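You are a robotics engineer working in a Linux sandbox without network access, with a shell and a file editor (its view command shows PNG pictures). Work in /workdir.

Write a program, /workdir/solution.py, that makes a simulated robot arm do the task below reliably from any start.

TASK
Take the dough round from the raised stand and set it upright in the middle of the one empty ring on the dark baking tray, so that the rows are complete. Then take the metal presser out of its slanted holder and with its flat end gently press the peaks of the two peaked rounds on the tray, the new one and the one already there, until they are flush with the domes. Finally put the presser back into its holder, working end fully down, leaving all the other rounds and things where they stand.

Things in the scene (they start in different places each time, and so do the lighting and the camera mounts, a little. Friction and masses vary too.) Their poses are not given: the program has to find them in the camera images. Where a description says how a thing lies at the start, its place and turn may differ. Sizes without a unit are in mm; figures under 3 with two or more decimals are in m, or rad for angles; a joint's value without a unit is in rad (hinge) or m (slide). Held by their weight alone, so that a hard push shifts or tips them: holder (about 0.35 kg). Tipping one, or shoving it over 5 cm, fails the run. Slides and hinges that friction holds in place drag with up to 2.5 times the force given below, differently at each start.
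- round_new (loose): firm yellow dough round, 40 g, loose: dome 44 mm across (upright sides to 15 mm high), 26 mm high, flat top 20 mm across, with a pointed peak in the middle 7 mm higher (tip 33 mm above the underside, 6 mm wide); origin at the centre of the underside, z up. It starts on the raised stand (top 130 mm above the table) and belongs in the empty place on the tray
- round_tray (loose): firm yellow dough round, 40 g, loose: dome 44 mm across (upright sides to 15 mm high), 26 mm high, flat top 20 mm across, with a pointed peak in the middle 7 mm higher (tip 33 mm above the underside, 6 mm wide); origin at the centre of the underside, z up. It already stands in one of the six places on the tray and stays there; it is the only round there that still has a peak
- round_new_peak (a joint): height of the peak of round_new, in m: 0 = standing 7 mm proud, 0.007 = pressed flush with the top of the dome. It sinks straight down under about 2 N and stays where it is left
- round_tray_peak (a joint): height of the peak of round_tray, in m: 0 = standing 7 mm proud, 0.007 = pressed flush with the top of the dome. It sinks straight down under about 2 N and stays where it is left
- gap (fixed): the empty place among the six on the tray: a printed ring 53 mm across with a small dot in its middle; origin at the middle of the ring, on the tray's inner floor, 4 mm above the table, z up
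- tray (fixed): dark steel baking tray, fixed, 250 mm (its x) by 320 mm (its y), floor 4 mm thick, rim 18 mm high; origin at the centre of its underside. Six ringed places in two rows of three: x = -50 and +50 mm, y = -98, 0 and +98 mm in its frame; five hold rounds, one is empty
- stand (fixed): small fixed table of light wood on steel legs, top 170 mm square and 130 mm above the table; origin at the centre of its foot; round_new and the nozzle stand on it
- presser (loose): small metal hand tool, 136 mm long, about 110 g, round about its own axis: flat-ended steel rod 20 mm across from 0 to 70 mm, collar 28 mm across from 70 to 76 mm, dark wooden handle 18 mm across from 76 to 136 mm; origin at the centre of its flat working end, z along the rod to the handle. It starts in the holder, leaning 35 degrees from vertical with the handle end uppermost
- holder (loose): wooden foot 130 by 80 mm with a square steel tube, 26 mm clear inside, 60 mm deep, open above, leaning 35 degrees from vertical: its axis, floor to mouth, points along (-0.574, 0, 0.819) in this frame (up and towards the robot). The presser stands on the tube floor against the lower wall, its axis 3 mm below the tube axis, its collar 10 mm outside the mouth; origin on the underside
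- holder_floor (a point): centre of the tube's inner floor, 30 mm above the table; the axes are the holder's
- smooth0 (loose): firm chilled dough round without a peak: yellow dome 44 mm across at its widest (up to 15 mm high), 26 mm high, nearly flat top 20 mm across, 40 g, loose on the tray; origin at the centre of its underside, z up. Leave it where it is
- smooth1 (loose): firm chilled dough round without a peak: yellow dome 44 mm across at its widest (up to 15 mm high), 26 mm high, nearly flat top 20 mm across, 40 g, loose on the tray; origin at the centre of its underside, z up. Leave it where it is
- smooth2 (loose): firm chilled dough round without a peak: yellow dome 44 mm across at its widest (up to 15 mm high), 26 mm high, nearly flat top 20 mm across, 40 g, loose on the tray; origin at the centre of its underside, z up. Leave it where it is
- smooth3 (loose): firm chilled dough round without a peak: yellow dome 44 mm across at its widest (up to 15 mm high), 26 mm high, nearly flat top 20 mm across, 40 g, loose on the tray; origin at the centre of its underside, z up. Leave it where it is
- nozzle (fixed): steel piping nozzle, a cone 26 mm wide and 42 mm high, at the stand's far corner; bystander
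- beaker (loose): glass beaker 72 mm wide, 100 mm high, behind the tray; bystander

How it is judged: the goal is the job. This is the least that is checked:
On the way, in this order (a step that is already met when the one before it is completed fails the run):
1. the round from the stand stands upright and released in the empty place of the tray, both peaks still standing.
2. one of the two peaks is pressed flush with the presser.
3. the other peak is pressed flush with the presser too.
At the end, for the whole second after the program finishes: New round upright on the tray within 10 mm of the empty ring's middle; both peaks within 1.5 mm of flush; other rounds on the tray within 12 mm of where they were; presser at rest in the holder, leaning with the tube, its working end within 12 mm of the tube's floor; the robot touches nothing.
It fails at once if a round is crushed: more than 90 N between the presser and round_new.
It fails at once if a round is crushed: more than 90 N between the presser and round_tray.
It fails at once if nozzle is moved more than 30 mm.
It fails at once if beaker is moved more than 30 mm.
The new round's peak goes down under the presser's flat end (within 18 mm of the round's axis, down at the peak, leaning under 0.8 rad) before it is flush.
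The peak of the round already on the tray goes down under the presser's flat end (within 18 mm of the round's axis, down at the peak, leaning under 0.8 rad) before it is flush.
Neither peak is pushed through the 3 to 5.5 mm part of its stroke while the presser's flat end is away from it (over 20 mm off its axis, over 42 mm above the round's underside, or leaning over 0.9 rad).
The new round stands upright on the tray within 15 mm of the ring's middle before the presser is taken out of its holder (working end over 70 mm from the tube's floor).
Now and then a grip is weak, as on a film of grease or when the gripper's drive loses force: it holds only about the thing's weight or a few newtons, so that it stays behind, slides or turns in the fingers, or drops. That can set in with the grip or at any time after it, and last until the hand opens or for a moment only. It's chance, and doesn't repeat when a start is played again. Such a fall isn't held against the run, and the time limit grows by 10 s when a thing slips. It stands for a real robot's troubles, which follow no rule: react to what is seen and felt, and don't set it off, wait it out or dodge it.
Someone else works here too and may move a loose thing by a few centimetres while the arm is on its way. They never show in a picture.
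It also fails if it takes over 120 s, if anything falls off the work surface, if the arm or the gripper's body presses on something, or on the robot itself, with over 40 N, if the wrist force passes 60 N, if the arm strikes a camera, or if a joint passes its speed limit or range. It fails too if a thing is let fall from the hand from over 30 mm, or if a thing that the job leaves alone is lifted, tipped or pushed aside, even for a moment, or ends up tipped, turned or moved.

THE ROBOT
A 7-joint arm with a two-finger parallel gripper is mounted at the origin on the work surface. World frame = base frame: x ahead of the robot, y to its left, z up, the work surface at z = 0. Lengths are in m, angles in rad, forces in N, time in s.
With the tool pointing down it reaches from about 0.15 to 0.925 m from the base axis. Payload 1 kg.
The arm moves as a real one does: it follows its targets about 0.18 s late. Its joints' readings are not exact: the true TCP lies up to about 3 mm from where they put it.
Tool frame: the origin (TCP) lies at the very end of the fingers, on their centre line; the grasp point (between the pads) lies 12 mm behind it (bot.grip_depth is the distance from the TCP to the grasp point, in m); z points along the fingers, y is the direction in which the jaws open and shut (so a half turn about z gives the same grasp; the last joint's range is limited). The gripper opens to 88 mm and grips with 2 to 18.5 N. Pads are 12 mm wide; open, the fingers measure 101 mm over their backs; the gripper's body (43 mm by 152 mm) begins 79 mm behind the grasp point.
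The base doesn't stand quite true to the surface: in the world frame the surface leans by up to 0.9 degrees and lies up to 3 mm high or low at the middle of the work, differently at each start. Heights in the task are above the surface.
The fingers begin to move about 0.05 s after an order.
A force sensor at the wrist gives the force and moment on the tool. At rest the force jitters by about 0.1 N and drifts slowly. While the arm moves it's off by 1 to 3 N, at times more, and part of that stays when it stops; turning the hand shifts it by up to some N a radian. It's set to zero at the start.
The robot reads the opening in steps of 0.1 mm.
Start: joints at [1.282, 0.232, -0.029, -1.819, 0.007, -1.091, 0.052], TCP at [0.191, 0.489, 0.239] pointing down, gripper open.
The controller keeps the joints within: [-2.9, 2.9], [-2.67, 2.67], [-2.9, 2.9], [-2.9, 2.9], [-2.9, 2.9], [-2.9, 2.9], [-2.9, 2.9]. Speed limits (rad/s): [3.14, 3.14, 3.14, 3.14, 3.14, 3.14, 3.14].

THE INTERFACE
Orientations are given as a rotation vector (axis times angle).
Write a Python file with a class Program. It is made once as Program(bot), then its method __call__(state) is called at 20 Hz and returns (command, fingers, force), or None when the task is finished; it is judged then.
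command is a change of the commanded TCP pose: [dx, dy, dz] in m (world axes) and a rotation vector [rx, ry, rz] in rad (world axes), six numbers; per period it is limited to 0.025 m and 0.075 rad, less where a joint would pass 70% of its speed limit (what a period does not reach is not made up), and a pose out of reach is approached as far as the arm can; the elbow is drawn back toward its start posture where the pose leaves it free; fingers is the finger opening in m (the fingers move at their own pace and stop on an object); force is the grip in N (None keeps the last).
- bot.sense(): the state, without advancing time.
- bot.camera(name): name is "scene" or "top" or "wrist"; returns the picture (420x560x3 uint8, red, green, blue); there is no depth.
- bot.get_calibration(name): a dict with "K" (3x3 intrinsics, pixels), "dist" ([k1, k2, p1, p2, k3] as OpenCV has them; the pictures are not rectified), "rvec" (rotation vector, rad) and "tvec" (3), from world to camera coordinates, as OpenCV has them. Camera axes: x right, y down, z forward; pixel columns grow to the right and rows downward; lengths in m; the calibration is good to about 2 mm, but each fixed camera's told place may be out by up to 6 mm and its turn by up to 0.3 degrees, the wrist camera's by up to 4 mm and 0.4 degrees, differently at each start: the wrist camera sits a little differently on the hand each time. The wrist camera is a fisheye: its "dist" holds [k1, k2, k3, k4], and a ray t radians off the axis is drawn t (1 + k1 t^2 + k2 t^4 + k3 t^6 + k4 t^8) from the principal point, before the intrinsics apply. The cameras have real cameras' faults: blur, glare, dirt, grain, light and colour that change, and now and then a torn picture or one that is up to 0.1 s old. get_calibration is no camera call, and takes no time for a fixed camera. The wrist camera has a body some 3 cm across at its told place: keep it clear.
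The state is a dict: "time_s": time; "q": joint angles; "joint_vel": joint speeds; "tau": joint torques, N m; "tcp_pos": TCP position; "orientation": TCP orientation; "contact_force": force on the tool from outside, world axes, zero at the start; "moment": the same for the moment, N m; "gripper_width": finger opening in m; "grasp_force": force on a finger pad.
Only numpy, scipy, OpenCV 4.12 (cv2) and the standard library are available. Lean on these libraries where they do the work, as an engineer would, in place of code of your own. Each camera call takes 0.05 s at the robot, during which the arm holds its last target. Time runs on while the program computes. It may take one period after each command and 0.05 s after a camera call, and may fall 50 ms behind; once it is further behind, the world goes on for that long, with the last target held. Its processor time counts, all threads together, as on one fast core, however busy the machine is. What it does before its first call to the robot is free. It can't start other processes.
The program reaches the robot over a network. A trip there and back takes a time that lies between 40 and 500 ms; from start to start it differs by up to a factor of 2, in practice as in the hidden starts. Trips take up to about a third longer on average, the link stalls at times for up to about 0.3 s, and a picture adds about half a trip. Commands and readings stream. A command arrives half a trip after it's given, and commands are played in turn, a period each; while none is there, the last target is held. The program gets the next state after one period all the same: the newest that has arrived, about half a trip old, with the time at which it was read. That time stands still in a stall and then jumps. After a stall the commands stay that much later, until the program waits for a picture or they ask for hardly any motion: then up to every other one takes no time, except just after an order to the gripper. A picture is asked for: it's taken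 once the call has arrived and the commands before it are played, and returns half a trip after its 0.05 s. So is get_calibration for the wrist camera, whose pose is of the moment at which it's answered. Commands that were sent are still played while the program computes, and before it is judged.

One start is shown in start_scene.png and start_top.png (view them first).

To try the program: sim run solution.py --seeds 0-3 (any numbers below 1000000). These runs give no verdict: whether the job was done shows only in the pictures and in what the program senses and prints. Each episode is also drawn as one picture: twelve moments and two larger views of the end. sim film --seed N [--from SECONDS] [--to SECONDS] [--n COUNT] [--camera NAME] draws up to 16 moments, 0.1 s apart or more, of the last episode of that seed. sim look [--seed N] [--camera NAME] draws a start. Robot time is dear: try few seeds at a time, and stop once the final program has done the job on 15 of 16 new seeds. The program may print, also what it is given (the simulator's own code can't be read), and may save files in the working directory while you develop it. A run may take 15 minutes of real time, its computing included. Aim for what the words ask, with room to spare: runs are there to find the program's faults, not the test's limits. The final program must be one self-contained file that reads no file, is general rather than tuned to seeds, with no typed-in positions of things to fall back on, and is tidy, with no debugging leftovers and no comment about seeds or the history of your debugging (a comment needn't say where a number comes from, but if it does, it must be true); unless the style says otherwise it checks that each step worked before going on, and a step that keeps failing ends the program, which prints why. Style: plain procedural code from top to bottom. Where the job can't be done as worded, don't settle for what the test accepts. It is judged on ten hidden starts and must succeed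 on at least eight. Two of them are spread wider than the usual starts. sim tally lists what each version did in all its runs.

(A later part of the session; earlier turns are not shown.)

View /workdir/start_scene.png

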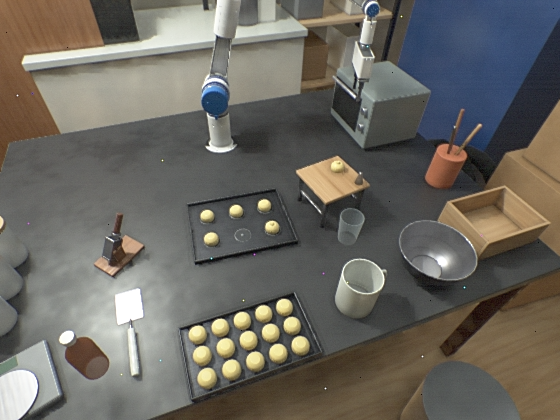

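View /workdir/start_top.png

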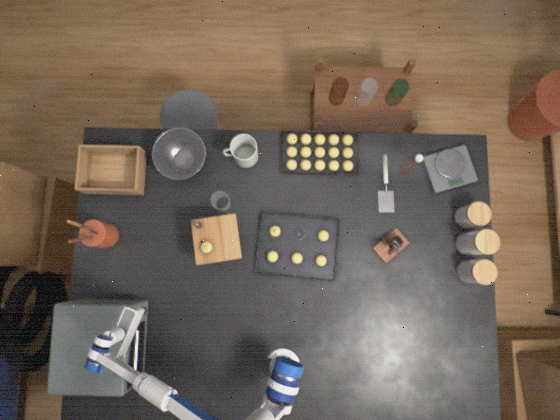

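```bash
cd /workdir && wc -l solution.py && sed -n 1,640p solution.py
```

```bash
cd /workdir && sed -n 640,1300p solution.py
```

```text
1233 solution.py
"""Complete the rows on the baking tray, press both peaks flush, put the presser back.

A fixed camera gives rough places. Everything that has to be exact is measured with the
wrist camera, by fitting the outlines of known shapes to the edges in its pictures, and
contacts are found by feel. Functions that move the arm are generators which yield one
command per period; job(), at the bottom, calls them in order.
"""
from contextlib import suppress
from itertools import cycle
from types import SimpleNamespace

import cv2
import numpy as np
from scipy.optimize import least_squares
from scipy.spatial.transform import Rotation

cv2.setNumThreads(1)

PERIOD = 0.05
TRIES = 4
X, Y, UP = np.eye(3)

# Shapes, in m.
PLACES = np.array([[x, y, 0.0] for x in (-0.05, 0.05) for y in (-0.098, 0.0, 0.098)])
RING_RADIUS = 0.0257
TRAY_SIZE, TRAY_FLOOR = (0.25, 0.32), 0.004
STAND_SIZE, STAND_HEIGHT = (0.17, 0.17), 0.13
STAND_EDGE = 0.002                                          # from its top down to its outline
DOME = np.array([[0.0195, 0.0], [0.0217, 0.004], [0.0217, 0.014], [0.0185, 0.0195],
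                 [0.013, 0.024], [0.009, 0.0255]])          # radius, height
DOME_HEIGHT, PEAK_HEIGHT = 0.026, 0.007
CENTRED = 0.005                                             # from the ring's middle
FOOT_SIZE, FOOT_HEIGHT = (0.13, 0.08), 0.012
LEAN = np.radians(35)
TUBE_AXIS = np.array([-np.sin(LEAN), 0.0, np.cos(LEAN)])
TUBE_UP = np.array([np.cos(LEAN), 0.0, np.sin(LEAN)])       # from lower to upper wall
TUBE_FLOOR = np.array([0.024, 0.0, 0.0185])                 # from the middle of the foot's top
TUBE_DEPTH, TUBE_PLAY = 0.06, 0.003
SEATED = 0.005                                              # from the floor, as well as can be seen
ROUND_WIDTH, HANDLE_WIDTH = 0.044, 0.018
HANDLE_MIDDLE = 0.106                                       # from the presser's flat end
GRIP_DEPTH = 0.0115

# A hold on the presser: (length from its flat end to the grasp point, its angle to the
# fingers, its offset across the pads). With this one the hand is upright at the holder,
# which keeps the wrist well away from its stretched-out singularity.
GOOD_HOLD = np.array([0.095, LEAN, 0.0])
FIRM_GRIP, DOUGH_GRIP, LIGHT_GRIP = 18.5, 12.0, 2.0         # N
HOVER = 0.042                                               # flat end above the domes, for pictures
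DOME_FORCE = 7.0                                            # N; a peak gives way under 5 at most

# What an edge looks like: weights of red, green and blue by which inside exceeds outside,
# or any change of colour, or a thin bright line.
BRIGHT = np.array([1.0, 1.0, -1.0])
YELLOW = np.array([0.7, 0.7, -1.0])
DOUGH = np.array([-1.0, 2.0, -1.0])                         # yellower than light wood
RED = np.array([1.0, -0.6, -0.4])
BROWN = np.array([1.0, -1.3, 0.3])                          # red, but not yellow
DARK = np.array([-0.4, -0.4, -0.2])
WOOD = BROWN + 0.2 * DARK                                   # in shade the handle looks grey
ANY, LINE = "any", "line"
HANDLE_EDGES = ("handle", "neck", "butt")                   # of the presser: clear from any side
UPPER_EDGES = HANDLE_EDGES + ("butt crease", "collar")      # those outside the tube
ALL_EDGES = UPPER_EDGES + ("rod", "flat end")
PEAK_SHADE = 0.008                                          # least peak_shade() of a standing peak


class StepFailed(Exception):
    """A step did not have the result it should have."""


class Slipped(StepFailed):
    """The presser is still in the fingers, but it has moved or the grip is weak."""


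# ---------------------------------------------------------------- geometry

def norm(v):
    return np.linalg.norm(v, axis=-1)


def unit(v):
    return v / norm(v)[..., None]


def dot(a, b):
    return (a * b).sum(-1, keepdims=True)


def turn(rotvec):
    return Rotation.from_rotvec(rotvec).as_matrix()


def wrap(angle, period=2 * np.pi):
    return (angle + period / 2) % period - period / 2


def azimuth(v):
    return np.arctan2(v[1], v[0])


def hand_down(yaw, tilt=0.0):
    """Tool orientation: pointing down, camera towards yaw, hand leaning that way by tilt."""
    return turn(yaw * UP) @ turn(tilt * Y) @ turn(np.pi * X)


def frame(p, yaw, tilt=(0.0, 0.0)):
    """Pose of a thing that stands on the slightly leaning work surface."""
    return SimpleNamespace(p=np.array(p), yaw=yaw, tilt=np.array(tilt),
                           R=turn([*tilt, 0.0]) @ turn(yaw * UP))


def to_world(pose, points):
    return pose.p + points @ pose.R.T


def to_local(pose, points):
    return (points - pose.p) @ pose.R


def distance_outside(pose, size, points):
    """Horizontal distance of points from a rectangle; 0 inside it."""
    return norm(np.maximum(np.abs(to_local(pose, points)[..., :2]) - np.array(size) / 2, 0))


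def distance_from_rim(scene, points):
    return np.abs((np.abs(to_local(scene.tray, points)[..., :2]) - np.array(TRAY_SIZE) / 2).max(-1))


def on_table(scene, points):
    """The points straight below on the work surface."""
    return points - (to_local(scene.tray, points)[..., 2:] + TRAY_FLOOR) * UP


def on_floor(scene, points):
    """The points straight below on the tray, or on the work surface beside it."""
    in_tray = distance_outside(scene.tray, TRAY_SIZE, points) == 0
    return on_table(scene, points) + TRAY_FLOOR * in_tray[..., None] * UP


def grid_around(centre, reach, spacing):
    steps = np.arange(-reach, reach + spacing / 2, spacing)
    return centre + np.stack(np.meshgrid(steps, steps, [0.0], indexing="ij"), -1)[:, :, 0]


# ---------------------------------------------------------------- outlines
# An outline is (points, tangents), running clockwise as the camera sees it.

def join(outlines):
    return tuple(np.concatenate(part, -2) for part in zip(*outlines))


def placed(pose, outline):
    return to_world(pose, outline[0]), outline[1] @ pose.R.T


def segment(a, b, count):
    a, b = np.array(a), np.array(b)
    return a + np.linspace(0.08, 0.92, count)[:, None] * (b - a), np.tile(unit(b - a), (count, 1))


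def rectangle_outline(size):
    corners = np.array([[1, 1, 0], [1, -1, 0], [-1, -1, 0], [-1, 1, 0]]) * [*size, 0] / 2
    return join([segment(corners[i - 1], corners[i], 22) for i in range(4)])


def ring_outline(centre, count):
    angle = np.linspace(0, 2 * np.pi, count, endpoint=False)[:, None]
    out = np.cos(angle) * X + np.sin(angle) * Y
    return centre + RING_RADIUS * out, np.cross(out, UP)


def finger_outline(width):
    """The last 22 mm of both fingers, in the tool frame."""
    y = width / 2
    points, tangents = join([
        segment([-0.006, y + 0.0004, -0.022], [-0.006, y + 0.0004, -0.002], 14),
        segment([-0.006, y + 0.0004, -0.0015], [0.004, y + 0.0004, -0.0015], 5),
        segment([0.005, y + 0.0032, 0.0015], [0.005, y + 0.0052, 0.0015], 6),
        segment([0.005, y + 0.0069, -0.002], [0.005, y + 0.008, -0.022], 14)])
    return join([(points, tangents), (points * [1, -1, 1], tangents * [-1, 1, -1])])


def round_outline(view, base, count=32):
    """Silhouette of upright rounds with their undersides at base (..., 3)."""
    base = base[..., None, :]
    sight = base + 0.5 * DOME_HEIGHT * UP - view.eye
    ray = unit(sight)
    across = unit(np.cross(ray, X))
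    angle = np.linspace(0, 2 * np.pi, count, endpoint=False)[:, None]
    out = np.cos(angle) * across + np.sin(angle) * np.cross(ray, across)
    normal = out - ray * DOME[:, 0].max() / norm(sight)[..., None]
    level = normal * [1, 1, 0]
    extreme = DOME[(norm(level)[..., None] * DOME[:, 0] + normal[..., 2:] * DOME[:, 1]).argmax(-1)]
    return base + unit(level) * extreme[..., :1] + UP * extreme[..., 1:], np.cross(ray, out)


def presser_outlines(view, tip, axis, names, wood=WOOD):
    """The named edges of pressers with flat ends at tip (..., 3), as (outline, look) pairs."""
    tip, axis = tip[..., None, :], axis[..., None, :]
    side = unit(np.cross(axis, tip - view.eye))
    near = np.cross(axis, side)
    eye_at = dot(view.eye - tip, axis)

    def flanks(start, stop, radius):
        along = tip + np.linspace(start, stop, 10)[:, None] * axis
        return join([(along + s * radius * side, np.broadcast_to(s * axis, along.shape))
                     for s in (1, -1)])

    def rim(at, radius, facing, half=1, span=0.8):
        """The near (half = 1) or far part of a circle that ends a part facing along the axis."""
        angle = span * np.linspace(-1, 1, 13)[:, None]
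        out = half * np.cos(angle) * near + np.sin(angle) * side
        return tip + at * axis + radius * out, half * facing * np.cross(axis, out)

    collar_hides_neck = eye_at < 0.076
    edges = {
        "handle": lambda: (flanks(0.082, 0.132, 0.009), wood),
        "neck": lambda: (rim(0.0775, np.where(collar_hides_neck, 0.014, 0.009), -1,
                             span=np.where(collar_hides_neck, 0.5, 0.8)), wood),
        "butt": lambda: (rim(0.135, 0.009, 1, np.where(eye_at > 0.136, -1, 1)), wood),
        "butt crease": lambda: (rim(0.1357, 0.009, 1), DARK),
        "collar": lambda: (rim(0.076, 0.014, -1, span=1.4), ANY),
        "rod": lambda: (flanks(0.004, 0.056, 0.010), ANY),
        "flat end": lambda: (rim(0.0, 0.010, -1, np.where(eye_at > 0, 1, -1), 1.0), ANY)}
    return [edges[name]() for name in names]


# ---------------------------------------------------------------- wrist camera

def aimed(view, mount):
    """The view with its camera pose set; mount corrects the told place and turn on the hand."""
    eye = to_world(view.hand, view.lens.p + mount[:3])
    return SimpleNamespace(**{**vars(view), "eye": eye,
                              "axes": view.hand.R @ turn(mount[3:]) @ view.lens.R})


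def project(view, points):
    local = (points.reshape(-1, 3) - view.eye) @ view.axes
    flat = local[None, :, :2] / np.maximum(local[None, :, 2:], 1e-3)
    pixels = cv2.fisheye.distortPoints(flat, view.lens.K, view.lens.dist)
    return pixels.reshape(points.shape[:-1] + (2,))


def sample(image, pixels):
    """Image values at an array (rows, columns, 2) of pixel positions."""
    return cv2.remap(image, pixels.astype(np.float32), None, cv2.INTER_CUBIC,
                     borderMode=cv2.BORDER_REPLICATE)


def pixels_and_normals(view, outline):
    points, tangents = outline
    pixels = project(view, points)
    along = project(view, points + 1e-4 * tangents) - pixels + 1e-9
    return pixels, unit(along)[..., ::-1] * [1, -1]


def contrast(step, look_of_edge):
    return norm(step) / 2 if look_of_edge is ANY else step @ look_of_edge


def edge_score(view, outline, look_of_edge):
    """How much of an edge there is under each of many candidate outlines."""
    pixels, normals = pixels_and_normals(view, outline)
    step = sample(view.image, pixels - 1.5 * normals) - sample(view.image, pixels + 1.5 * normals)
    return np.arctan(contrast(step, look_of_edge) / 8).mean(-1)


def find_edges(view, outline, look_of_edge, reach):
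    """The strongest edge within reach pixels across each point: place, normal, offset, strength."""
    pixels, normals = pixels_and_normals(view, outline)
    offsets = np.arange(-reach - 2, reach + 2.1, 0.5)
    profile = sample(view.image, pixels[:, None] + offsets[:, None] * normals[:, None])
    if look_of_edge is LINE:
        grey = profile.mean(2)
        response = grey[:, 3:-3] - (grey[:, :-6] + grey[:, 6:]) / 2
    else:
        response = contrast(profile[:, 2:-4] - profile[:, 4:-2], look_of_edge)
    best = response[:, 1:-1].argmax(1) + 1
    before, top, after = (response[np.arange(len(best)), best + i] for i in (-1, 0, 1))
    fraction = (before - after) / np.minimum(before - 2 * top + after, -1e-6) / 2
    offset = offsets[best + 3] + 0.5 * np.clip(fraction, -1, 1)
    strength = np.where(top >= np.maximum(before, after), np.maximum(top, 0), 0)
    return pixels + offset[:, None] * normals, normals, offset, strength


def fit(model, guess, spread, reaches):
    """Move the parameters until the model's outlines lie on edges.

    model(parameters) lists (view, outline, look of the edge); spread says how far each
    parameter may well be from its guess. Returns the parameters and, for each outline,
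    the share of its points that lie on an edge.
    """
    guess, spread = np.array(guess, float), np.array(spread, float)
    scaled = np.zeros(len(guess))
    for reach in reaches:
        edges = [find_edges(*part, reach) for part in model(guess + spread * scaled)]
        weights = [np.minimum(e[3] / max(np.percentile(e[3], 60), 1e-3), 1) for e in edges]
        softness = max(0.5, reach / 4)

        def misses(trial):
            parts = zip(model(guess + spread * trial), edges, weights)
            miss = np.concatenate([w * dot(project(view, outline[0]) - e[0], e[1])[:, 0]
                                   for (view, outline, _), e, w in parts])
            robust = np.sign(miss) * softness * np.sqrt(np.log1p((miss / softness) ** 2))
            return np.r_[robust, trial]

        scaled = least_squares(misses, scaled, max_nfev=6).x
    found = guess + spread * scaled
    edges = [find_edges(*part, 4) for part in model(found)]
    return found, [np.mean((np.abs(e[2]) < 1.0) & (e[3] > 1.0)) for e in edges]


# ---------------------------------------------------------------- rough places

def disc(size):
    return cv2.getStructuringElement(cv2.MORPH_ELLIPSE, (size, size))


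def rough_rectangle(feature, grid, size):
    """Place and yaw of the rectangle that stands out best, on all four sides, in a plan."""
    cell = grid[1, 0, 0] - grid[0, 0, 0]
    rows, columns = feature.shape
    span = int(np.hypot(rows, columns))
    half_x, half_y = size[0] / cell / 2, size[1] / cell / 2
    border = round(1.2 * half_x)
    whole_in_plan = np.pad(np.ones((rows - 2 * border, columns - 2 * border), bool), border)
    best_score, best = -np.inf, None
    for degrees in range(0, 90 if size[0] == size[1] else 180, 5):
        spin = cv2.getRotationMatrix2D((columns / 2, rows / 2), degrees, 1)
        spin[:, 2] += (span - columns) / 2, (span - rows) / 2
        turned = cv2.warpAffine(feature, spin, (span, span), borderMode=cv2.BORDER_REPLICATE)
        sides = []
        for axis, half, box in ((0, half_x, (int(2 * half_y - 2) | 1, 3)),
                                (1, half_y, (3, int(2 * half_x - 2) | 1))):
            strips = cv2.blur(turned, box)
            sides += [np.roll(strips, s * round(half - 2), axis)
                      - np.roll(strips, s * round(half + 2), axis) for s in (1, -1)]
        score = cv2.warpAffine(np.min(sides, 0) + np.mean(sides, 0), spin, (columns, rows),
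                               flags=cv2.WARP_INVERSE_MAP | cv2.INTER_LINEAR)
        index = np.unravel_index(np.where(whole_in_plan, score, 0).argmax(), score.shape)
        if score[index] > best_score:
            best_score, best = score[index], (grid[index], -np.radians(degrees))
    if best_score < 12:
        raise StepFailed(f"no rectangle of {size[0]} by {size[1]} m in the picture")
    centre, yaw = best
    return frame(centre, azimuth(centre) + wrap(yaw - azimuth(centre), np.pi))


def yellow_spots(plan, grid):
    """Middles of the round-sized yellow spots in a plan with 4 mm cells, the clearest first."""
    yellow = cv2.GaussianBlur(plan @ YELLOW, (0, 0), 2.5)
    surround = cv2.circle(np.zeros((21, 21), np.uint8), (10, 10), 10, 1)
    spot = yellow - cv2.dilate(yellow, surround)
    summit = (spot == cv2.dilate(spot, np.ones((9, 9)))) & (spot > max(5, 0.18 * spot.max()))
    return grid[summit][np.argsort(-spot[summit])[:30]]


def rough_tray(spots):
    """Tray pose and the index of its empty place, from spots that fill five of six places."""
    best_miss, best = np.inf, None
    for a in spots:
        for b in spots[np.abs(norm(spots - a) - PLACES[2, 1]) < 0.015]:
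            yaw = wrap(azimuth(b - a) - np.pi / 2, np.pi)
            places = PLACES @ turn(yaw * UP).T
            for centre in a - places:
                gaps = norm((centre + places)[:, None] - spots)
                miss = np.sort(gaps.min(1))
                if miss[5] > 0.03 and miss[4] < 0.02 and miss[:5].sum() < best_miss:
                    best_miss = miss[:5].sum()
                    best = frame([*centre[:2], TRAY_FLOOR], yaw), gaps.min(1).argmax()
    if best is None:
        raise StepFailed("no tray with five rounds and one empty place in the picture")
    return best


def survey(bot, camera):
    """Rough poses of tray, stand and holder from one picture of a fixed camera."""
    image = cv2.medianBlur(bot.camera(camera), 3).astype(np.float32)
    lens = bot.get_calibration(camera)

    def plan_at(height):
        """The reachable surface ahead of the robot, drawn to scale at the given height."""
        grid = np.stack(np.meshgrid(np.arange(0.12, 0.88, 0.004), np.arange(-0.68, 0.68, 0.004),
                                    [height], indexing="ij"), -1)[:, :, 0]
        pixels = cv2.projectPoints(grid.reshape(-1, 3), lens["rvec"], lens["tvec"],
                                   lens["K"], lens["dist"])[0]
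        return sample(image, pixels.reshape(*grid.shape[:2], 2)), grid

    plan, grid = plan_at(FOOT_HEIGHT)
    tray, gap = rough_tray(yellow_spots(plan, grid))
    holder = rough_rectangle(np.float32(plan @ RED), grid, FOOT_SIZE)
    plan, grid = plan_at(STAND_HEIGHT)
    wide_and_bright = cv2.morphologyEx(np.float32(plan @ BRIGHT), cv2.MORPH_OPEN, disc(13))
    stand = rough_rectangle(wide_and_bright, grid, STAND_SIZE)
    return tray, gap, holder, stand


# ---------------------------------------------------------------- exact places

def fit_stand(view, stand):
    def model(x):
        return [(view, placed(frame(x[:3], x[3]), rectangle_outline(STAND_SIZE)), BRIGHT)]

    x, (support,) = fit(model, [*stand.p, stand.yaw], [0.02, 0.02, 0.005, 0.1], (20, 10, 4, 2))
    if support < 0.6:
        raise StepFailed("the stand's edges are not clear")
    return frame(x[:3], x[3])


def fit_mount(far, near, stand):
    """Camera mount and stand pose from two turns of the hand, and the fingers before the stand."""
    def fingers(mount):
        return [(aimed(near, mount), placed(near.hand, finger_outline(near.width)), DARK)]

    def model(x):
        top = placed(frame(x[6:9], x[9], x[10:12]), rectangle_outline(np.add(STAND_SIZE, x[12])))
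        return fingers(x[:6]) + [(aimed(view, x[:6]), top, BRIGHT) for view in (far, near)]

    shift, _ = fit(lambda x: fingers(np.r_[x, 0, 0, 0]), np.zeros(3), [0.004] * 3, (8, 4, 2))
    x, support = fit(model, [*shift, 0, 0, 0, *stand.p, stand.yaw, 0, 0, 0],
                     [0.003] * 3 + [0.008] * 3 + [0.01] * 3 + [0.02, 0.01, 0.01, 0.0005], (7, 3, 2))
    if min(support) < 0.5 or norm(x[:3]) > 0.01:
        raise StepFailed("the wrist camera's mount could not be measured")
    return x[:6], frame(x[6:9] + STAND_EDGE * UP, x[9], x[10:12])


def fit_round(view, candidates, look_of_edge):
    """Middle of the underside of the round that stands at or near one of the candidates."""
    candidates = candidates.reshape(-1, 3)
    start = candidates[edge_score(view, round_outline(view, candidates, 24), look_of_edge).argmax()]

    def model(x):
        return [(view, round_outline(view, np.r_[x, start[2]], 48), look_of_edge)]

    x, (support,) = fit(model, start[:2], [0.005, 0.005], (4, 2))
    if support < 0.4:
        raise StepFailed("no upright round where one should be")
    return np.r_[x, start[2]]


def round_on_stand(view, stand):
    spots = to_world(stand, grid_around(np.zeros(3), STAND_SIZE[0] / 2 - 0.005, 0.0025))
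    return fit_round(view, spots, DOUGH)


def round_near(view, base):
    return fit_round(view, grid_around(base, 0.045, 0.0025), DOUGH)


def fallen_round(view, scene, lost_at):
    """The new round, wherever it has come to stand near the place where it was lost."""
    if distance_outside(scene.stand, STAND_SIZE, lost_at) < 0.03:
        with suppress(StepFailed):
            return with_peak(view, round_on_stand(view, scene.stand))
    grid = on_table(scene, grid_around(lost_at, 0.3, 0.004)) + 0.016 * UP
    spots = yellow_spots(sample(view.image, project(view, grid)), grid)
    others = norm((spots[:, None] - full_places(scene))[..., :2]).min(1)
    for spot in sorted(spots[others > 0.02], key=lambda spot: norm(spot - lost_at)):
        with suppress(StepFailed):
            spots_near = grid_around(on_floor(scene, spot), 0.012, 0.003)
            return with_peak(view, fit_round(view, spots_near, YELLOW))
    raise StepFailed("the new round is not seen standing upright anywhere near where it fell")


def nozzle_on_stand(view, stand):
    """The nozzle stands on the corner of the stand that is darkest."""
    corners = 0.06 * np.array([[1, 1, 0], [1, -1, 0], [-1, -1, 0], [-1, 1, 0]])
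    patches = [to_world(stand, grid_around(c + 0.01 * UP, 0.008, 0.002)) for c in corners]
    light = [(sample(view.image, project(view, patch)) @ BRIGHT).mean() for patch in patches]
    return to_world(stand, corners[np.argmin(light)])


def fit_tray(view, tray, gap):
    """Tray pose: first from the five rounds, then exactly from the printed rings."""
    full = np.delete(PLACES, gap, 0)
    rings = [ring_outline(PLACES[gap], 60), join([ring_outline(place, 30) for place in full])]

    def rounds_model(x):
        bases = to_world(frame(x[:3], x[3], tray.tilt), full)
        return [(view, tuple(a.reshape(-1, 3) for a in round_outline(view, bases)), YELLOW)]

    def rings_model(x):
        return [(view, placed(frame(x[:3], x[3], x[4:]), ring), LINE) for ring in rings]

    rough, (rounds_support,) = fit(rounds_model, [*tray.p, tray.yaw],
                                   [0.02, 0.02, 0.001, 0.05], (18, 9, 4))
    x, rings_support = fit(rings_model, [*rough, *tray.tilt],
                           [0.003, 0.003, 0.003, 0.02, 0.005, 0.005], (3, 2, 1.5))
    if max(rings_support) > 0.45:
        return frame(x[:3], x[3], x[4:])
    if rounds_support > 0.4:                        # glare hides the rings
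        return frame(rough[:3], rough[3], tray.tilt)
    raise StepFailed("neither the rings nor the rounds on the tray are clear")


def peak_shade(view, base):
    """How dark the crease round a peak is, relative to the dome; near 0 on a smooth top."""
    patch = grid_around(base + (DOME_HEIGHT + 0.001) * UP, 0.016, 0.001)
    grey = sample(cv2.medianBlur(view.raw, 3), project(view, patch)).mean(2).astype(np.float32)
    crease = cv2.morphologyEx(cv2.GaussianBlur(grey, (0, 0), 0.8), cv2.MORPH_BLACKHAT, disc(9))
    top = norm(patch - patch[16, 16]) < 0.009
    return crease[top].mean() / grey[top].mean()


def with_peak(view, base):
    if peak_shade(view, base) < PEAK_SHADE:
        raise StepFailed("the new round does not show its peak on top")
    return base


def full_places(scene):
    return to_world(scene.tray, np.delete(PLACES, scene.gap, 0))


def fit_holder(view, holder, height_known=False):
    """Pose of the top of the holder's foot, which may have been moved some centimetres."""
    grid = grid_around(holder.p, 0.16, 0.004)
    rough = rough_rectangle(np.float32(sample(view.image, project(view, grid)) @ RED),
                            grid, FOOT_SIZE)

    def model(x):
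        return [(view, placed(frame(x[:3], x[3], holder.tilt), rectangle_outline(FOOT_SIZE)), RED)]

    x, (support,) = fit(model, [*rough.p, holder.yaw + wrap(rough.yaw - holder.yaw, np.pi)],
                        [0.01, 0.01, 0.0002 if height_known else 0.002, 0.1], (8, 4, 2))
    if support < 0.5:
        raise StepFailed("the holder's foot is not clear")
    return frame(x[:3], x[3], holder.tilt)


def combinations(*ranges):
    return np.reshape(np.meshgrid(*ranges), (len(ranges), -1))


def total_score(view, outlines):
    return sum(edge_score(view, *part) for part in outlines)


def presser_in_holder(view, holder):
    """How far the presser's flat end is above the tube's floor; None if it is not in the tube."""
    def outlines(x):
        along, sideways = (np.asarray(v)[..., None] for v in x)
        tip = to_world(holder, TUBE_FLOOR - TUBE_PLAY * TUBE_UP + along * TUBE_AXIS)
        axis = unit(TUBE_AXIS + sideways * Y) @ holder.R.T
        return presser_outlines(view, tip, axis, HANDLE_EDGES)

    tried = combinations(np.arange(-0.002, 0.03, 0.002), np.arange(-0.06, 0.061, 0.015))
    score = total_score(view, outlines(tried))
    if score.max() < 1.9:
        return None
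    x, _ = fit(lambda x: [(view, *part) for part in outlines(x)], tried[:, score.argmax()],
               [0.002, 0.02], (2,))
    return x[0]


def held_pose(hold):
    """Flat end and axis of the presser in the tool frame."""
    length, angle, offset = (np.asarray(v)[..., None] for v in hold)
    axis = -np.sin(angle) * X - np.cos(angle) * UP
    return offset * np.cross(axis, Y) - GRIP_DEPTH * UP - length * axis, axis


def presser_in_hand(view, expected, in_tube=False):
    """The hold on the presser as the camera sees it; of holds that fit alike, the expected one.

    In the tube, the presser cannot have turned and its flat end is hidden.
    """
    def outlines(hold, names=UPPER_EDGES if in_tube else ALL_EDGES):
        tip, axis = held_pose(hold)
        return presser_outlines(view, to_world(view.hand, tip), axis @ view.hand.R.T, names)

    def refine(guess, offset_spread):
        hold, support = fit(lambda x: [(view, *part) for part in outlines(x)], guess,
                            [0.003, 0.001 if in_tube else 0.03, offset_spread], (3, 2))
        return hold, dict(zip(ALL_EDGES, support)), total_score(view, outlines(hold[:, None]))[0]

    hold, support, score = refine(expected, 0.0005)
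    ends = support["neck"], max(support["butt"], support["butt crease"]), support.get("flat end", 1)
    if min(ends) < 0.7:
        lengths = np.arange(0.082, 0.14, 0.002)
        if in_tube:
            tried = combinations(lengths, [expected[1]], [0.0])
            best = total_score(view, outlines(tried)).argmax()
        else:
            tried = combinations(lengths, np.arange(-0.3, 1.3, 0.04), [-0.008, -0.004, 0, 0.004])
            best = total_score(view, outlines(tried, ALL_EDGES[1:])).argmax()
        other, other_support, other_score = refine(tried[:, best], 0.0005 if in_tube else 0.002)
        if other_score > score + 0.6 and sum(other_support.values()) > sum(support.values()):
            hold, support = other, other_support
    if np.mean(list(support.values())) < 0.4:
        raise StepFailed("the presser is not seen clearly in the fingers")
    return hold


def rough_presser(view, scene, lost_at):
    """Flat end and axis of the presser lying or standing near the place where it was lost."""
    grid = on_floor(scene, grid_around(lost_at, 0.28, 0.004))
    yaws = np.radians(np.arange(0, 360, 6))
    lying = unit(np.c_[np.cos(yaws), np.sin(yaws), np.full(len(yaws), 0.057)])
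    best_score, best = -np.inf, None
    for axes, tip_height in ((lying, 0.01), (UP[None], 0.0)):
        middles = grid + (tip_height + HANDLE_MIDDLE * axes[0, 2]) * UP
        brown = cv2.GaussianBlur(sample(view.image, project(view, middles)) @ BROWN, (0, 0), 1)
        narrow = cv2.morphologyEx(brown, cv2.MORPH_TOPHAT, disc(9))
        narrow[(distance_outside(scene.holder, FOOT_SIZE, middles) < 0.004)
               | (distance_outside(scene.stand, STAND_SIZE, middles) < 0.01)
               | (norm(middles) > 0.8)] = 0
        middles = middles.reshape(-1, 3)[np.argsort(-narrow.ravel())[:max(120, 1500 // len(axes))]]
        tips = (middles[:, None] - HANDLE_MIDDLE * axes).reshape(-1, 3)
        directions = np.tile(axes, (len(middles), 1))
        score = total_score(view, presser_outlines(view, tips, directions,
                                                   HANDLE_EDGES + ("rod", "flat end"), BROWN))
        if score.max() > best_score:
            best_score, best = score.max(), (tips[score.argmax()], directions[score.argmax()])
    return best


def fit_presser(views, tip, axis):
    """Flat end and axis of the loose presser; one that stands is known to be upright."""
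    standing = axis[2] > 0.9

    def pose(x):
        direction = turn(x[3:]) @ axis
        return tip + HANDLE_MIDDLE * (axis - direction) + x[:3], direction

    names, wood = (ALL_EDGES, WOOD) if standing else (HANDLE_EDGES, BROWN)

    def model(x):
        return [(view, *part) for view in views
                for part in presser_outlines(view, *pose(x), names, wood)]

    tried = grid_around(np.zeros(3), 0.014, 0.002).reshape(-1, 3)
    score = total_score(views[-1], presser_outlines(views[-1], tip + tried, axis, names, wood))
    spread = [0.004, 0.004, 0.002] + ([0.001] * 3 if standing else [0.03, 0.03, 0.08])
    x, support = fit(model, np.r_[tried[score.argmax()], 0, 0, 0], spread, (5, 3, 2))
    if np.mean(support) < 0.55:
        raise StepFailed("the loose presser is not seen clearly")
    return pose(x)
```

```text


# ---------------------------------------------------------------- moving and feeling

def hand_pose(state):
    return SimpleNamespace(p=state["tcp_pos"], R=turn(state["orientation"]))


def report(rig, news):
    print(f"{rig.state['time_s']:5.1f} s: {news}")


def step(rig, p, R):
    """One period: command a pose, and notice if the fingers have lost what they held."""
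    command = np.r_[p - rig.p, Rotation.from_matrix(R @ rig.R.T).as_rotvec()]
    rig.p, rig.R = p, R
    yield command, rig.opening, rig.grip
    if rig.held and rig.state["gripper_width"] < rig.held:
        rig.held, rig.lost_at = None, rig.state["tcp_pos"]
        raise StepFailed("it slipped out of the fingers")


def wait(rig, seconds):
    for _ in range(round(seconds / PERIOD)):
        yield from step(rig, rig.p, rig.R)


def move(rig, p, R=None, speed=0.42):
    """Go smoothly along a straight line."""
    p0, R0 = rig.p, rig.R
    spin = Rotation.from_matrix((R0 if R is None else R) @ R0.T).as_rotvec()
    way = norm(p - p0)
    seconds = max(1.57 * way / speed, 1.2 * norm(spin), np.sqrt(3.5 * way),
                  np.sqrt(norm(spin)), 0.2)
    for t in np.linspace(0, np.pi, int(seconds / PERIOD) + 2)[1:]:
        share = (1 - np.cos(t)) / 2
        yield from step(rig, p0 + share * (p - p0), turn(share * spin) @ R0)


def travel(rig, p, R, height):
    """Go up to the given height if lower, across, and down."""
    if rig.p[2] < height - 0.005:
        yield from move(rig, np.r_[rig.p[:2], height])
    yield from move(rig, np.r_[p[:2], max(p[2], height)], R)
    if p[2] < height:
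        yield from move(rig, p)


def arrived(rig):
    return (norm(rig.state["tcp_pos"] - rig.p) < 0.0012
            and np.abs(rig.state["joint_vel"]).max() < 0.015)


def force_at_rest(rig):
    """Wait until the arm is known to stand still, and read the force sensor's offset."""
    yield from wait(rig, 0.3)
    for _ in range(30):
        if arrived(rig):
            break
        yield from wait(rig, PERIOD)
    readings = []
    for _ in range(3):
        yield from wait(rig, PERIOD)
        readings.append(rig.state["contact_force"])
    return np.mean(readings, 0)


def creep(rig, goal, speed, rest_force, limit):
    """Move slowly towards goal, pausing while the link stalls; True if resisted by limit N."""
    heading = unit(goal - rig.p)
    heard = None
    while norm(goal - rig.p) > 1e-6:
        if (rest_force - rig.state["contact_force"]) @ heading > limit:
            return True
        stride = 0 if rig.state["time_s"] == heard else min(speed * PERIOD, norm(goal - rig.p))
        heard = rig.state["time_s"]
        yield from step(rig, rig.p + stride * heading, rig.R)
    return False


def touch_down(rig, goal, speed=0.0022):
    """Move what is held until it meets something, and take the load off; False if it never does."""
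    heading = unit(goal - rig.p)
    rest_force = yield from force_at_rest(rig)
    if not (yield from creep(rig, goal, speed, rest_force, 0.8)):
        return False
    yield from move(rig, rig.p + ((rig.state["tcp_pos"] - rig.p) @ heading - 0.0003) * heading)
    yield from wait(rig, 0.5)
    return True


def look(rig):
    """A wrist picture taken at rest, with the hand's pose."""
    for _ in range(TRIES):
        yield from wait(rig, 0.35)
        raw = rig.bot.camera("wrist")
        rig.state = rig.bot.sense()
        if np.abs(rig.state["joint_vel"]).max() < 0.02:
            break
    hand = hand_pose(rig.state)
    if norm(hand.p - rig.p) > 0.003 or np.abs(hand.R - rig.R).max() > 0.015:
        rig.p, rig.R = hand.p, hand.R               # the controller cut a motion short
    image = cv2.GaussianBlur(np.float32(raw), (0, 0), 0.7) * (100 / max(float(np.median(raw)), 30))
    view = SimpleNamespace(raw=raw, image=image, hand=hand, lens=rig.lens,
                           width=rig.state["gripper_width"])
    return aimed(view, rig.mount)


def measure(rig, reader, *known):
    """reader(view, *known) on a new picture; a bad picture is taken again."""
    for attempt in range(3):
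        rig.view = yield from look(rig)
        try:
            return reader(rig.view, *known)
        except StepFailed:
            if attempt == 2:
                raise


def grip_is_weak(rig):
    return rig.state["grasp_force"] < 0.5 * rig.grip


def grasp(rig, width, grip, tolerance=0.004):
    """Close on a thing of the given width; if the grip is weak, open and close again."""
    for _ in range(TRIES):
        rig.opening, rig.grip = 0.0, grip
        widths = []
        for _ in range(40):
            yield from wait(rig, PERIOD)
            widths.append(rig.state["gripper_width"])
            if widths[-1] < width + tolerance and len(widths) > 5 and np.ptp(widths[-5:]) < 0.0003:
                break
        right_width, force = abs(widths[-1] - width) < tolerance, rig.state["grasp_force"]
        if right_width and not grip_is_weak(rig):
            rig.held = width - 0.006
            return
        report(rig, f"the fingers closed to {widths[-1] * 1000:.0f} mm with {force:.1f} N")
        yield from release(rig, width + 0.02)
        if not right_width:
            break
    raise StepFailed("no good grip")


def release(rig, opening):
    rig.held, rig.opening = None, opening
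    for _ in range(40):
        yield from wait(rig, PERIOD)
        if rig.state["gripper_width"] > opening - 0.008:
            return
    raise StepFailed("the fingers do not open")


# ---------------------------------------------------------------- the round

def calibrate_at_stand(rig, scene):
    """Measure the stand, the wrist camera's mount, the nozzle and the new round."""
    out = azimuth(scene.stand.p)
    rig.opening = 0.06
    yield from travel(rig, scene.stand.p + 0.10 * UP, hand_down(out + 0.6), 0.23)
    stand = yield from measure(rig, fit_stand, scene.stand)
    far = rig.view
    R = hand_down(out - 0.7)
    yield from move(rig, stand.p + 0.035 * R[:, 0] + 0.06 * UP, R)
    rig.mount, stand = yield from measure(rig, lambda near: fit_mount(far, near, stand))
    far = aimed(far, rig.mount)
    scene.stand, scene.nozzle = stand, nozzle_on_stand(far, stand)
    scene.new_round = round_on_stand(far, stand)
    above_table = to_local(stand, scene.tray.p)[2] + STAND_HEIGHT
    scene.tray = frame(scene.tray.p + (TRAY_FLOOR - above_table) * UP, scene.tray.yaw, stand.tilt)


def roomy_hand(scene, base):
    """The upright hand, turned as little as gives it room round a round standing at base."""
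    fingers = np.array([[0, 0.038, 0], [0, -0.038, 0]])
    body = np.array([[x, y, 0] for x in (-0.022, 0.022) for y in (-0.076, 0.076)]
                    + [[0.1, -0.015, 0]])                   # the camera

    def merit(yaw):
        R = hand_down(yaw)
        tips = base + fingers @ R.T
        if base[2] > STAND_HEIGHT / 2:
            room = norm(tips - scene.nozzle).min() - 0.025
        else:
            room = min(distance_outside(scene.stand, STAND_SIZE, base + body @ R.T).min() - 0.01,
                       norm(tips[:, None] - full_places(scene)).min() - 0.03,
                       distance_from_rim(scene, tips).min() - 0.008)
        return min(room, 0.015) - 0.002 * abs(yaw - azimuth(base))

    return hand_down(max(azimuth(base) + np.arange(-1.5, 1.51, 0.1), key=merit))


def clear_height(scene, a, b, height):
    """A height for going from a to b: the given one, or above the nozzle if the stand is near."""
    way = a + np.linspace(0, 1, 20)[:, None] * (b - a)
    near_stand = distance_outside(scene.stand, STAND_SIZE, way).min() < 0.055
    return max(height, scene.stand.p[2] + 0.055) if near_stand else height


def find_fallen_round(rig, scene):
    rig.opening = 0.088
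    R = hand_down(azimuth(rig.lost_at))
    yield from travel(rig, np.r_[rig.lost_at[:2], 0.22] - 0.05 * R[:, 0], R, 0.22)
    scene.new_round = yield from measure(rig, fallen_round, scene, rig.lost_at)
    rig.lost_at = None


def pick_round(rig, scene):
    """Grip the new round by its upright sides; returns its underside in the tool frame."""
    rig.opening = 0.072
    for _ in range(TRIES):
        base = scene.new_round
        R = roomy_hand(scene, base)
        above = base + 0.055 * UP - 0.01 * R[:, 0]
        yield from travel(rig, above, R, clear_height(scene, rig.p, above, above[2]))
        rig.lost_at = base                          # until it is in the fingers
        scene.new_round = yield from measure(rig, round_near, base)
        if norm(scene.new_round - base) < 0.008:
            break
    base = scene.new_round
    yield from move(rig, base + 0.035 * UP)
    yield from move(rig, base + 0.003 * UP, speed=0.06)
    scene.new_round = yield from measure(rig, round_near, base)
    miss = to_local(rig.view.hand, scene.new_round)
    if abs(miss[0]) > 0.0025 or abs(miss[1]) > 0.005:
        raise StepFailed("the round is not between the fingers")
    yield from grasp(rig, ROUND_WIDTH, DOUGH_GRIP)
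    rig.lost_at = None
    return miss * [1, 0, 1]


def set_round_down(rig, scene, underside):
    """Carry the round to the empty ring and lower it until the tray is felt."""
    ring = to_world(scene.tray, PLACES[scene.gap])
    R = roomy_hand(scene, ring)
    above = ring + 0.085 * UP - 0.03 * R[:, 0]
    yield from travel(rig, above, R, clear_height(scene, rig.p, above, above[2]))
    scene.tray = yield from measure(rig, fit_tray, scene.tray, scene.gap)
    slid = underside + np.arange(0, 0.013, 0.001)[:, None] * UP
    outlines = round_outline(rig.view, to_world(rig.view.hand, slid))
    lowest = slid[edge_score(rig.view, outlines, YELLOW).argmax()]
    ring = to_world(scene.tray, PLACES[scene.gap])
    yield from move(rig, ring - R @ lowest + 0.03 * UP)
    yield from move(rig, ring - R @ lowest + 0.003 * UP, speed=0.08)
    felt = yield from touch_down(rig, ring - R @ underside - 0.008 * UP)
    yield from release(rig, 0.064)
    scene.new_round = ring
    if not felt:
        raise StepFailed("the tray was not felt under the round")


def read_tray(view, scene):
    """The new round, and the round on the tray whose top shows a peak most clearly."""
    new = round_near(view, scene.new_round)
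    others = [fit_round(view, grid_around(p, 0.03, 0.003), YELLOW) for p in full_places(scene)]
    shades = np.array([peak_shade(view, base) for base in others])
    second, first = np.sort(shades)[-2:]
    if first < max(PEAK_SHADE, 2 * second):
        raise StepFailed("cannot tell which round on the tray has a peak")
    return with_peak(view, new), others[shades.argmax()]


def place_round(rig, scene):
    """One try at getting the new round from where it is into the ring, checked by sight."""
    if rig.lost_at is not None:
        yield from find_fallen_round(rig, scene)
    if rig.held or norm(scene.new_round - to_world(scene.tray, PLACES[scene.gap])) > CENTRED:
        if not rig.held:
            scene.underside = yield from pick_round(rig, scene)
        yield from set_round_down(rig, scene, scene.underside)
    R = hand_down(scene.tray.yaw)
    yield from travel(rig, to_world(scene.tray, np.array(next(rig.tray_viewpoints))), R, 0.1)
    scene.new_round, peaked = yield from measure(rig, read_tray, scene)
    off = norm(scene.new_round - to_world(scene.tray, PLACES[scene.gap]))
    report(rig, f"the round stands upright, {off * 1000:.1f} mm from the ring's middle")
    if off > CENTRED:
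        raise StepFailed("the round is too far from the ring's middle")
    scene.to_press = [scene.new_round, peaked]


# ---------------------------------------------------------------- the presser

def hand_for(tip, yaw, lean, hold, tilt):
    """Tool pose that puts the held presser's flat end at tip, its handle leaning back from yaw."""
    R = turn([*tilt, 0.0]) @ hand_down(yaw, hold[1] - lean)
    return tip - R @ held_pose(hold)[0], R


def hand_in_tube(holder, hold, along, across=0.0):
    """Tool pose for the presser on the tube's axis, along from the floor, raised by across."""
    tip = to_world(holder, TUBE_FLOOR + along * TUBE_AXIS + across * TUBE_UP)
    return hand_for(tip, holder.yaw, LEAN, hold, holder.tilt)


def check_hold(rig, in_tube=False):
    """The hold as a new picture shows it; Slipped if it has changed or the grip is weak."""
    seen = yield from measure(rig, presser_in_hand, rig.hold, in_tube)
    moved = norm(held_pose(seen)[0] - held_pose(rig.hold)[0]) > 0.005 or abs(seen[2]) > 0.004
    if moved or grip_is_weak(rig):
        rig.hold = seen
        raise Slipped("the presser has moved in the fingers" if moved else "the grip is weak")
    return seen


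def look_at_holder(rig, scene):
    """Measure the holder from above its handle; how far up the tube the presser is, if it is in."""
    rig.opening = 0.085
    for _ in range(TRIES):
        before = scene.holder
        p, R = hand_in_tube(before, GOOD_HOLD, 0.0, -TUBE_PLAY)
        yield from travel(rig, p + 0.075 * UP, R, 0.165)
        scene.holder = yield from measure(rig, fit_holder, before)
        if norm(scene.holder.p - before.p) < 0.02:
            break
    return presser_in_holder(rig.view, scene.holder)


def take_from_holder(rig, scene, along):
    """Grip the handle with the hand upright, and draw the presser out along the tube."""
    for _ in range(TRIES):
        before = scene.holder
        yield from move(rig, *hand_in_tube(before, GOOD_HOLD, along, -TUBE_PLAY), speed=0.12)
        scene.holder = yield from measure(rig, fit_holder, before)
        if norm(scene.holder.p - before.p) < 0.004:
            break
    yield from move(rig, *hand_in_tube(scene.holder, GOOD_HOLD, along, -TUBE_PLAY))
    yield from grasp(rig, HANDLE_WIDTH, FIRM_GRIP)
    rig.hold = GOOD_HOLD
    yield from move(rig, *hand_in_tube(scene.holder, GOOD_HOLD, along + 0.003))
    yield from move(rig, *hand_in_tube(scene.holder, GOOD_HOLD, 0.03), speed=0.06)
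    try:
        yield from check_hold(rig, in_tube=True)
    except StepFailed as trouble:
        yield from move(rig, rig.p - max(0.028 + GOOD_HOLD[0] - rig.hold[0], 0)
                        * (scene.holder.R @ TUBE_AXIS), speed=0.06)
        yield from release(rig, 0.06)
        raise StepFailed(str(trouble))
    yield from move(rig, *hand_in_tube(scene.holder, GOOD_HOLD, TUBE_DEPTH + 0.018), speed=0.08)


def take_standing_presser(rig, scene, tip, yaw):
    """With the open hand near the upright presser: measure it, take a good hold, lift it."""
    tip, _ = yield from measure(rig, lambda view: fit_presser([view], tip, scene.tray.R[:, 2]))
    yield from move(rig, *hand_for(tip, yaw, 0.0, GOOD_HOLD, scene.tray.tilt), speed=0.1)
    yield from grasp(rig, HANDLE_WIDTH, FIRM_GRIP)
    rig.hold, rig.lost_at, rig.slipped = GOOD_HOLD, None, False
    yield from move(rig, rig.p + 0.06 * UP)
    rig.hold = yield from check_hold(rig)


def free_part_of_handle(view, scene, tip, axis):
    """Where along the lying presser the fingers have most room, beside rounds, rim and holder."""
    grid = on_table(scene, grid_around(tip + HANDLE_MIDDLE * axis, 0.12, 0.004)) + 0.016 * UP
    rounds = yellow_spots(sample(view.image, project(view, grid)), grid)
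    side = unit(np.cross(axis, UP))

    def merit(length):
        tips = tip + length * axis + np.array([[0.02], [-0.02]]) * side
        room = min(norm(tips[:, None] - rounds).min(initial=1.0) - 0.028,
                   distance_from_rim(scene, tips).min() - 0.008,
                   distance_outside(scene.holder, FOOT_SIZE, tips).min() - 0.008)
        return min(room, 0.005) - 0.02 * abs(length - HANDLE_MIDDLE)

    return max(np.arange(0.092, 0.125, 0.004), key=merit)


def take_lying_presser(rig, scene, far, tip, axis):
    """Raise the handle in a light grip: the presser pivots between the pads while its flat
    end stays on the ground. The hold that this gives is only good for standing it up."""
    handle = tip + HANDLE_MIDDLE * axis
    out = azimuth(handle)
    swing = np.clip(wrap(azimuth(-axis) - out), -2.7, 2.7)         # the last joint's range
    yield from move(rig, np.r_[handle[:2], 0.2], hand_down(out + swing / 2))
    R = hand_down(out + swing)
    yield from move(rig, handle + 0.09 * UP - 0.03 * R[:, 0], R)
    tip, axis = yield from measure(rig, lambda near: fit_presser([far, near], tip, axis))
    length = free_part_of_handle(rig.view, scene, tip, axis)
    swing = np.clip(swing + wrap(azimuth(-axis) - out - swing), -2.7, 2.7)
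    handle = tip + length * axis
    lowest = np.r_[handle[:2], max(handle[2] - 0.014, on_floor(scene, handle)[2] + 0.003)]
    rig.opening = 0.032
    yield from move(rig, lowest + 0.06 * UP, hand_down(out + swing))
    yield from move(rig, lowest + 0.026 * UP)
    rest_force = yield from force_at_rest(rig)
    blocked = yield from creep(rig, lowest, 0.008, rest_force, 3.0)
    if blocked or norm((yield from force_at_rest(rig)) - rest_force) > 3.0:
        raise StepFailed("the fingers meet something beside the fallen presser")
    yield from grasp(rig, HANDLE_WIDTH, LIGHT_GRIP, 0.007)
    back, start, lean = -rig.R[:, 0], rig.p, np.arccos(axis[2])
    for share in (1 - np.cos(np.linspace(0, np.pi, 40))) / 2:
        now = lean + share * (LEAN - lean)
        arc = (np.sin(now) - np.sin(lean)) * back + (np.cos(now) - np.cos(lean)) * UP
        yield from step(rig, start + length * arc, rig.R)
    rig.grip = FIRM_GRIP
    yield from wait(rig, 0.3)
    rig.hold, rig.lost_at, rig.slipped = np.array([length, LEAN, 0.0]), None, True
    yield from move(rig, np.r_[rig.p[:2], 0.18])
    yield from move(rig, rig.p, hand_down(out))


def take_fallen_presser(rig, scene):
    rig.opening = 0.06
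    R = hand_down(azimuth(rig.lost_at))
    yield from travel(rig, np.r_[rig.lost_at[:2], 0.22] - 0.06 * R[:, 0], R, 0.22)
    tip, axis = yield from measure(
        rig, lambda view: fit_presser([view], *rough_presser(view, scene, rig.lost_at)))
    rig.lost_at = tip + HANDLE_MIDDLE * axis
    if axis[2] > 0.9:
        p, R = hand_for(tip, azimuth(tip), 0.0, GOOD_HOLD, scene.tray.tilt)
        yield from travel(rig, p - 0.06 * R[:, 2], R, 0.2)
        yield from take_standing_presser(rig, scene, tip, azimuth(tip))
    else:
        yield from take_lying_presser(rig, scene, rig.view, tip, axis)


def free_spot(rig, scene):
    """The nearest spot on the table, between the robot and the things, with room round it."""
    spots = on_table(scene, grid_around(np.zeros(3), 0.6, 0.02).reshape(-1, 3))
    room = np.min([distance_outside(scene.tray, TRAY_SIZE, spots),
                   distance_outside(scene.holder, FOOT_SIZE, spots) - 0.03,
                   distance_outside(scene.stand, STAND_SIZE, spots) - 0.15], 0)
    usable = ((room > 0.06) & (spots[:, 0] > 0.15) & (norm(spots) > 0.28)
              & (norm(spots) < min(norm(scene.tray.p), norm(scene.holder.p))))
    return spots[usable][norm(spots[usable] - rig.p).argmin()]


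def regrip_presser(rig, scene):
    """Stand the presser on the table, let go, and take a fresh, good hold."""
    spot = free_spot(rig, scene)
    yaw, tilt = azimuth(spot), scene.tray.tilt
    p, R = hand_for(spot + 0.04 * UP, yaw, 0.0, rig.hold, tilt)
    yield from travel(rig, p, R, max(rig.p[2] + 0.02, p[2] + 0.03))
    for _ in range(TRIES):
        before = rig.hold
        rig.hold = yield from measure(rig, presser_in_hand, before)
        if abs(rig.hold[1] - before[1]) < 0.06:
            break
        yield from move(rig, *hand_for(spot + 0.04 * UP, yaw, 0.0, rig.hold, tilt))
    p, R = hand_for(spot, yaw, 0.0, rig.hold, tilt)
    yield from move(rig, p + 0.004 * UP, R, speed=0.08)
    if not (yield from touch_down(rig, p - 0.015 * UP, 0.004)):
        raise Slipped("the table was not felt under the presser")
    tip = rig.lost_at = to_world(rig, held_pose(rig.hold)[0])
    yield from release(rig, 0.05)
    yield from take_standing_presser(rig, scene, tip, yaw)


def press_peak(rig, scene, base):
    """Press with the presser upright until the dome is felt, and see that the peak is gone."""
    yaw, tilt = azimuth(base), scene.tray.tilt
    for _ in range(TRIES):
        p, R = hand_for(base + (DOME_HEIGHT + HOVER) * UP, yaw, 0.0, rig.hold, tilt)
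        far = norm((p - rig.p)[:2]) > 0.01
        yield from travel(rig, p, R, max(p[2], rig.p[2] + 0.01) if far else 0)
        yield from check_hold(rig)
        before, base = base, fit_round(rig.view, grid_around(base, 0.045, 0.003), YELLOW)
        if norm(base - before) < 0.01:
            break
    shade = peak_shade(rig.view, base)
    flush, R = hand_for(base + DOME_HEIGHT * UP, yaw, 0.0, rig.hold, tilt)
    yield from move(rig, flush + (PEAK_HEIGHT + 0.004) * UP, R, speed=0.07)
    rest_force = yield from force_at_rest(rig)
    felt = ((yield from creep(rig, flush + 0.0005 * UP, 0.004, rest_force, DOME_FORCE))
            or (yield from creep(rig, flush - 0.006 * UP, 0.0015, rest_force, DOME_FORCE)))
    yield from move(rig, flush + HOVER * UP, speed=0.1)
    if not felt:
        raise Slipped("the dome was not felt under the presser")
    rig.view = yield from look(rig)
    base = fit_round(rig.view, grid_around(base, 0.009, 0.003), YELLOW)
    left = peak_shade(rig.view, base)
    report(rig, f"pressed down to the dome; the peak's shade went from {shade:.3f} to {left:.3f}")
    if left > max(0.4 * shade, 2 * PEAK_SHADE):
        raise StepFailed("the peak is still seen after pressing")


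def return_presser(rig, scene):
    """Line the presser up with the tube by sight, slide it in, let go when the floor is felt."""
    p, R = hand_in_tube(scene.holder, rig.hold, TUBE_DEPTH + 0.05)
    yield from travel(rig, p, R, p[2])
    for _ in range(TRIES):
        rig.hold = yield from check_hold(rig)
        scene.holder = fit_holder(rig.view, scene.holder, height_known=True)
        p, R = hand_in_tube(scene.holder, rig.hold, TUBE_DEPTH + 0.012)
        if norm(p - rig.p) < 0.003:
            break
        yield from move(rig, p, R, speed=0.1)

    def at(along, across=0.0):
        return hand_in_tube(scene.holder, rig.hold, along, across)[0]

    yield from move(rig, at(TUBE_DEPTH + 0.005), R)
    rest_force = yield from force_at_rest(rig)
    blocked = ((yield from creep(rig, at(TUBE_DEPTH - 0.01), 0.008, rest_force, 2.0))
               or (yield from creep(rig, at(0.008), 0.03, rest_force, 2.5)))
    if not blocked:
        yield from move(rig, at(0.002, -0.001), speed=0.02)
    if blocked or not (yield from touch_down(rig, at(-0.008, -0.001))):
        yield from move(rig, p, speed=0.08)
        raise Slipped("the presser does not slide down to the tube's floor")
    yield from release(rig, 0.06)


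def use_presser(rig, scene):
    """One try at the work with the presser, going on from wherever the last one ended."""
    try:
        if not rig.held:
            rig.slipped, along = False, None
            if rig.lost_at is None or distance_outside(scene.holder, FOOT_SIZE, rig.lost_at) < 0.04:
                along = yield from look_at_holder(rig, scene)
            if along is None and rig.lost_at is None and scene.to_press:
                along = 0.0                 # not seen, but never lost: the grasp will tell
            if along is None:
                rig.lost_at = scene.holder.p if rig.lost_at is None else rig.lost_at
                yield from take_fallen_presser(rig, scene)
            elif along < SEATED and not scene.to_press:
                return
            else:
                rig.lost_at = None
                yield from take_from_holder(rig, scene, along)
        if rig.slipped:
            yield from regrip_presser(rig, scene)
        while scene.to_press:
            yield from press_peak(rig, scene, scene.to_press[0])
            scene.to_press.pop(0)
        yield from return_presser(rig, scene)
    except Slipped:
        rig.slipped = True
        raise
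    along = yield from look_at_holder(rig, scene)
    if along is None or along > SEATED:
        raise StepFailed("the presser is not fully down in its holder")
    report(rig, f"the presser is back, seen {along * 1000:.1f} mm from the tube's floor")


# ---------------------------------------------------------------- the job

def read_lens(bot, hand):
    """The wrist camera's intrinsics and its told pose on the hand."""
    told = bot.get_calibration("wrist")
    axes = turn(told["rvec"]).T
    return SimpleNamespace(p=to_local(hand, -axes @ told["tvec"]), R=hand.R.T @ axes,
                           K=told["K"], dist=told["dist"])


def find_things(rig, scene):
    """One try at locating everything. The next one starts over with the other fixed camera."""
    if norm(rig.p - rig.home.p) > 0.01:
        yield from travel(rig, rig.home.p, rig.home.R, rig.home.p[2])
    scene.tray, scene.gap, scene.holder, scene.stand = survey(rig.bot, next(rig.fixed_cameras))
    yield from calibrate_at_stand(rig, scene)


def persist(rig, scene, task, what):
    """Try a task until it works; one that keeps failing ends the program."""
    for _ in range(TRIES + 1):
        try:
            return (yield from task(rig, scene))
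        except StepFailed as trouble:
            report(rig, f"{what}: {trouble}")
            last = trouble
    raise StepFailed(f"{what} keeps failing: {last}")


def job(rig):
    scene = SimpleNamespace()
    rig.home = hand_pose(rig.state)
    rig.p, rig.R = rig.home.p, rig.home.R           # the pose commanded
    rig.lens = read_lens(rig.bot, rig.home)
    yield from persist(rig, scene, find_things, "finding the things")
    yield from persist(rig, scene, place_round, "placing the round")
    scene.holder = frame(on_table(scene, scene.holder.p) + FOOT_HEIGHT * UP,
                         scene.holder.yaw, scene.tray.tilt)
    yield from persist(rig, scene, use_presser, "using the presser")
    report(rig, "done")


class Program:
    def __init__(self, bot):
        self.rig = SimpleNamespace(
            bot=bot, fixed_cameras=cycle(["top", "scene"]), mount=np.zeros(6),
            tray_viewpoints=cycle([(-0.06, 0, 0.1), (-0.07, -0.06, 0.1), (-0.02, 0.04, 0.12)]),
            opening=0.088, grip=None,
            held=None,          # while a thing is held: the opening below which it is gone
            lost_at=None,       # where the hand was when a thing was lost
            slipped=False)
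        self.commands = job(self.rig)

    def __call__(self, state):
        self.rig.state = state
        try:
            return next(self.commands, None)
        except StepFailed as reason:
            report(self.rig, f"stopped, {reason}")
            return None
```

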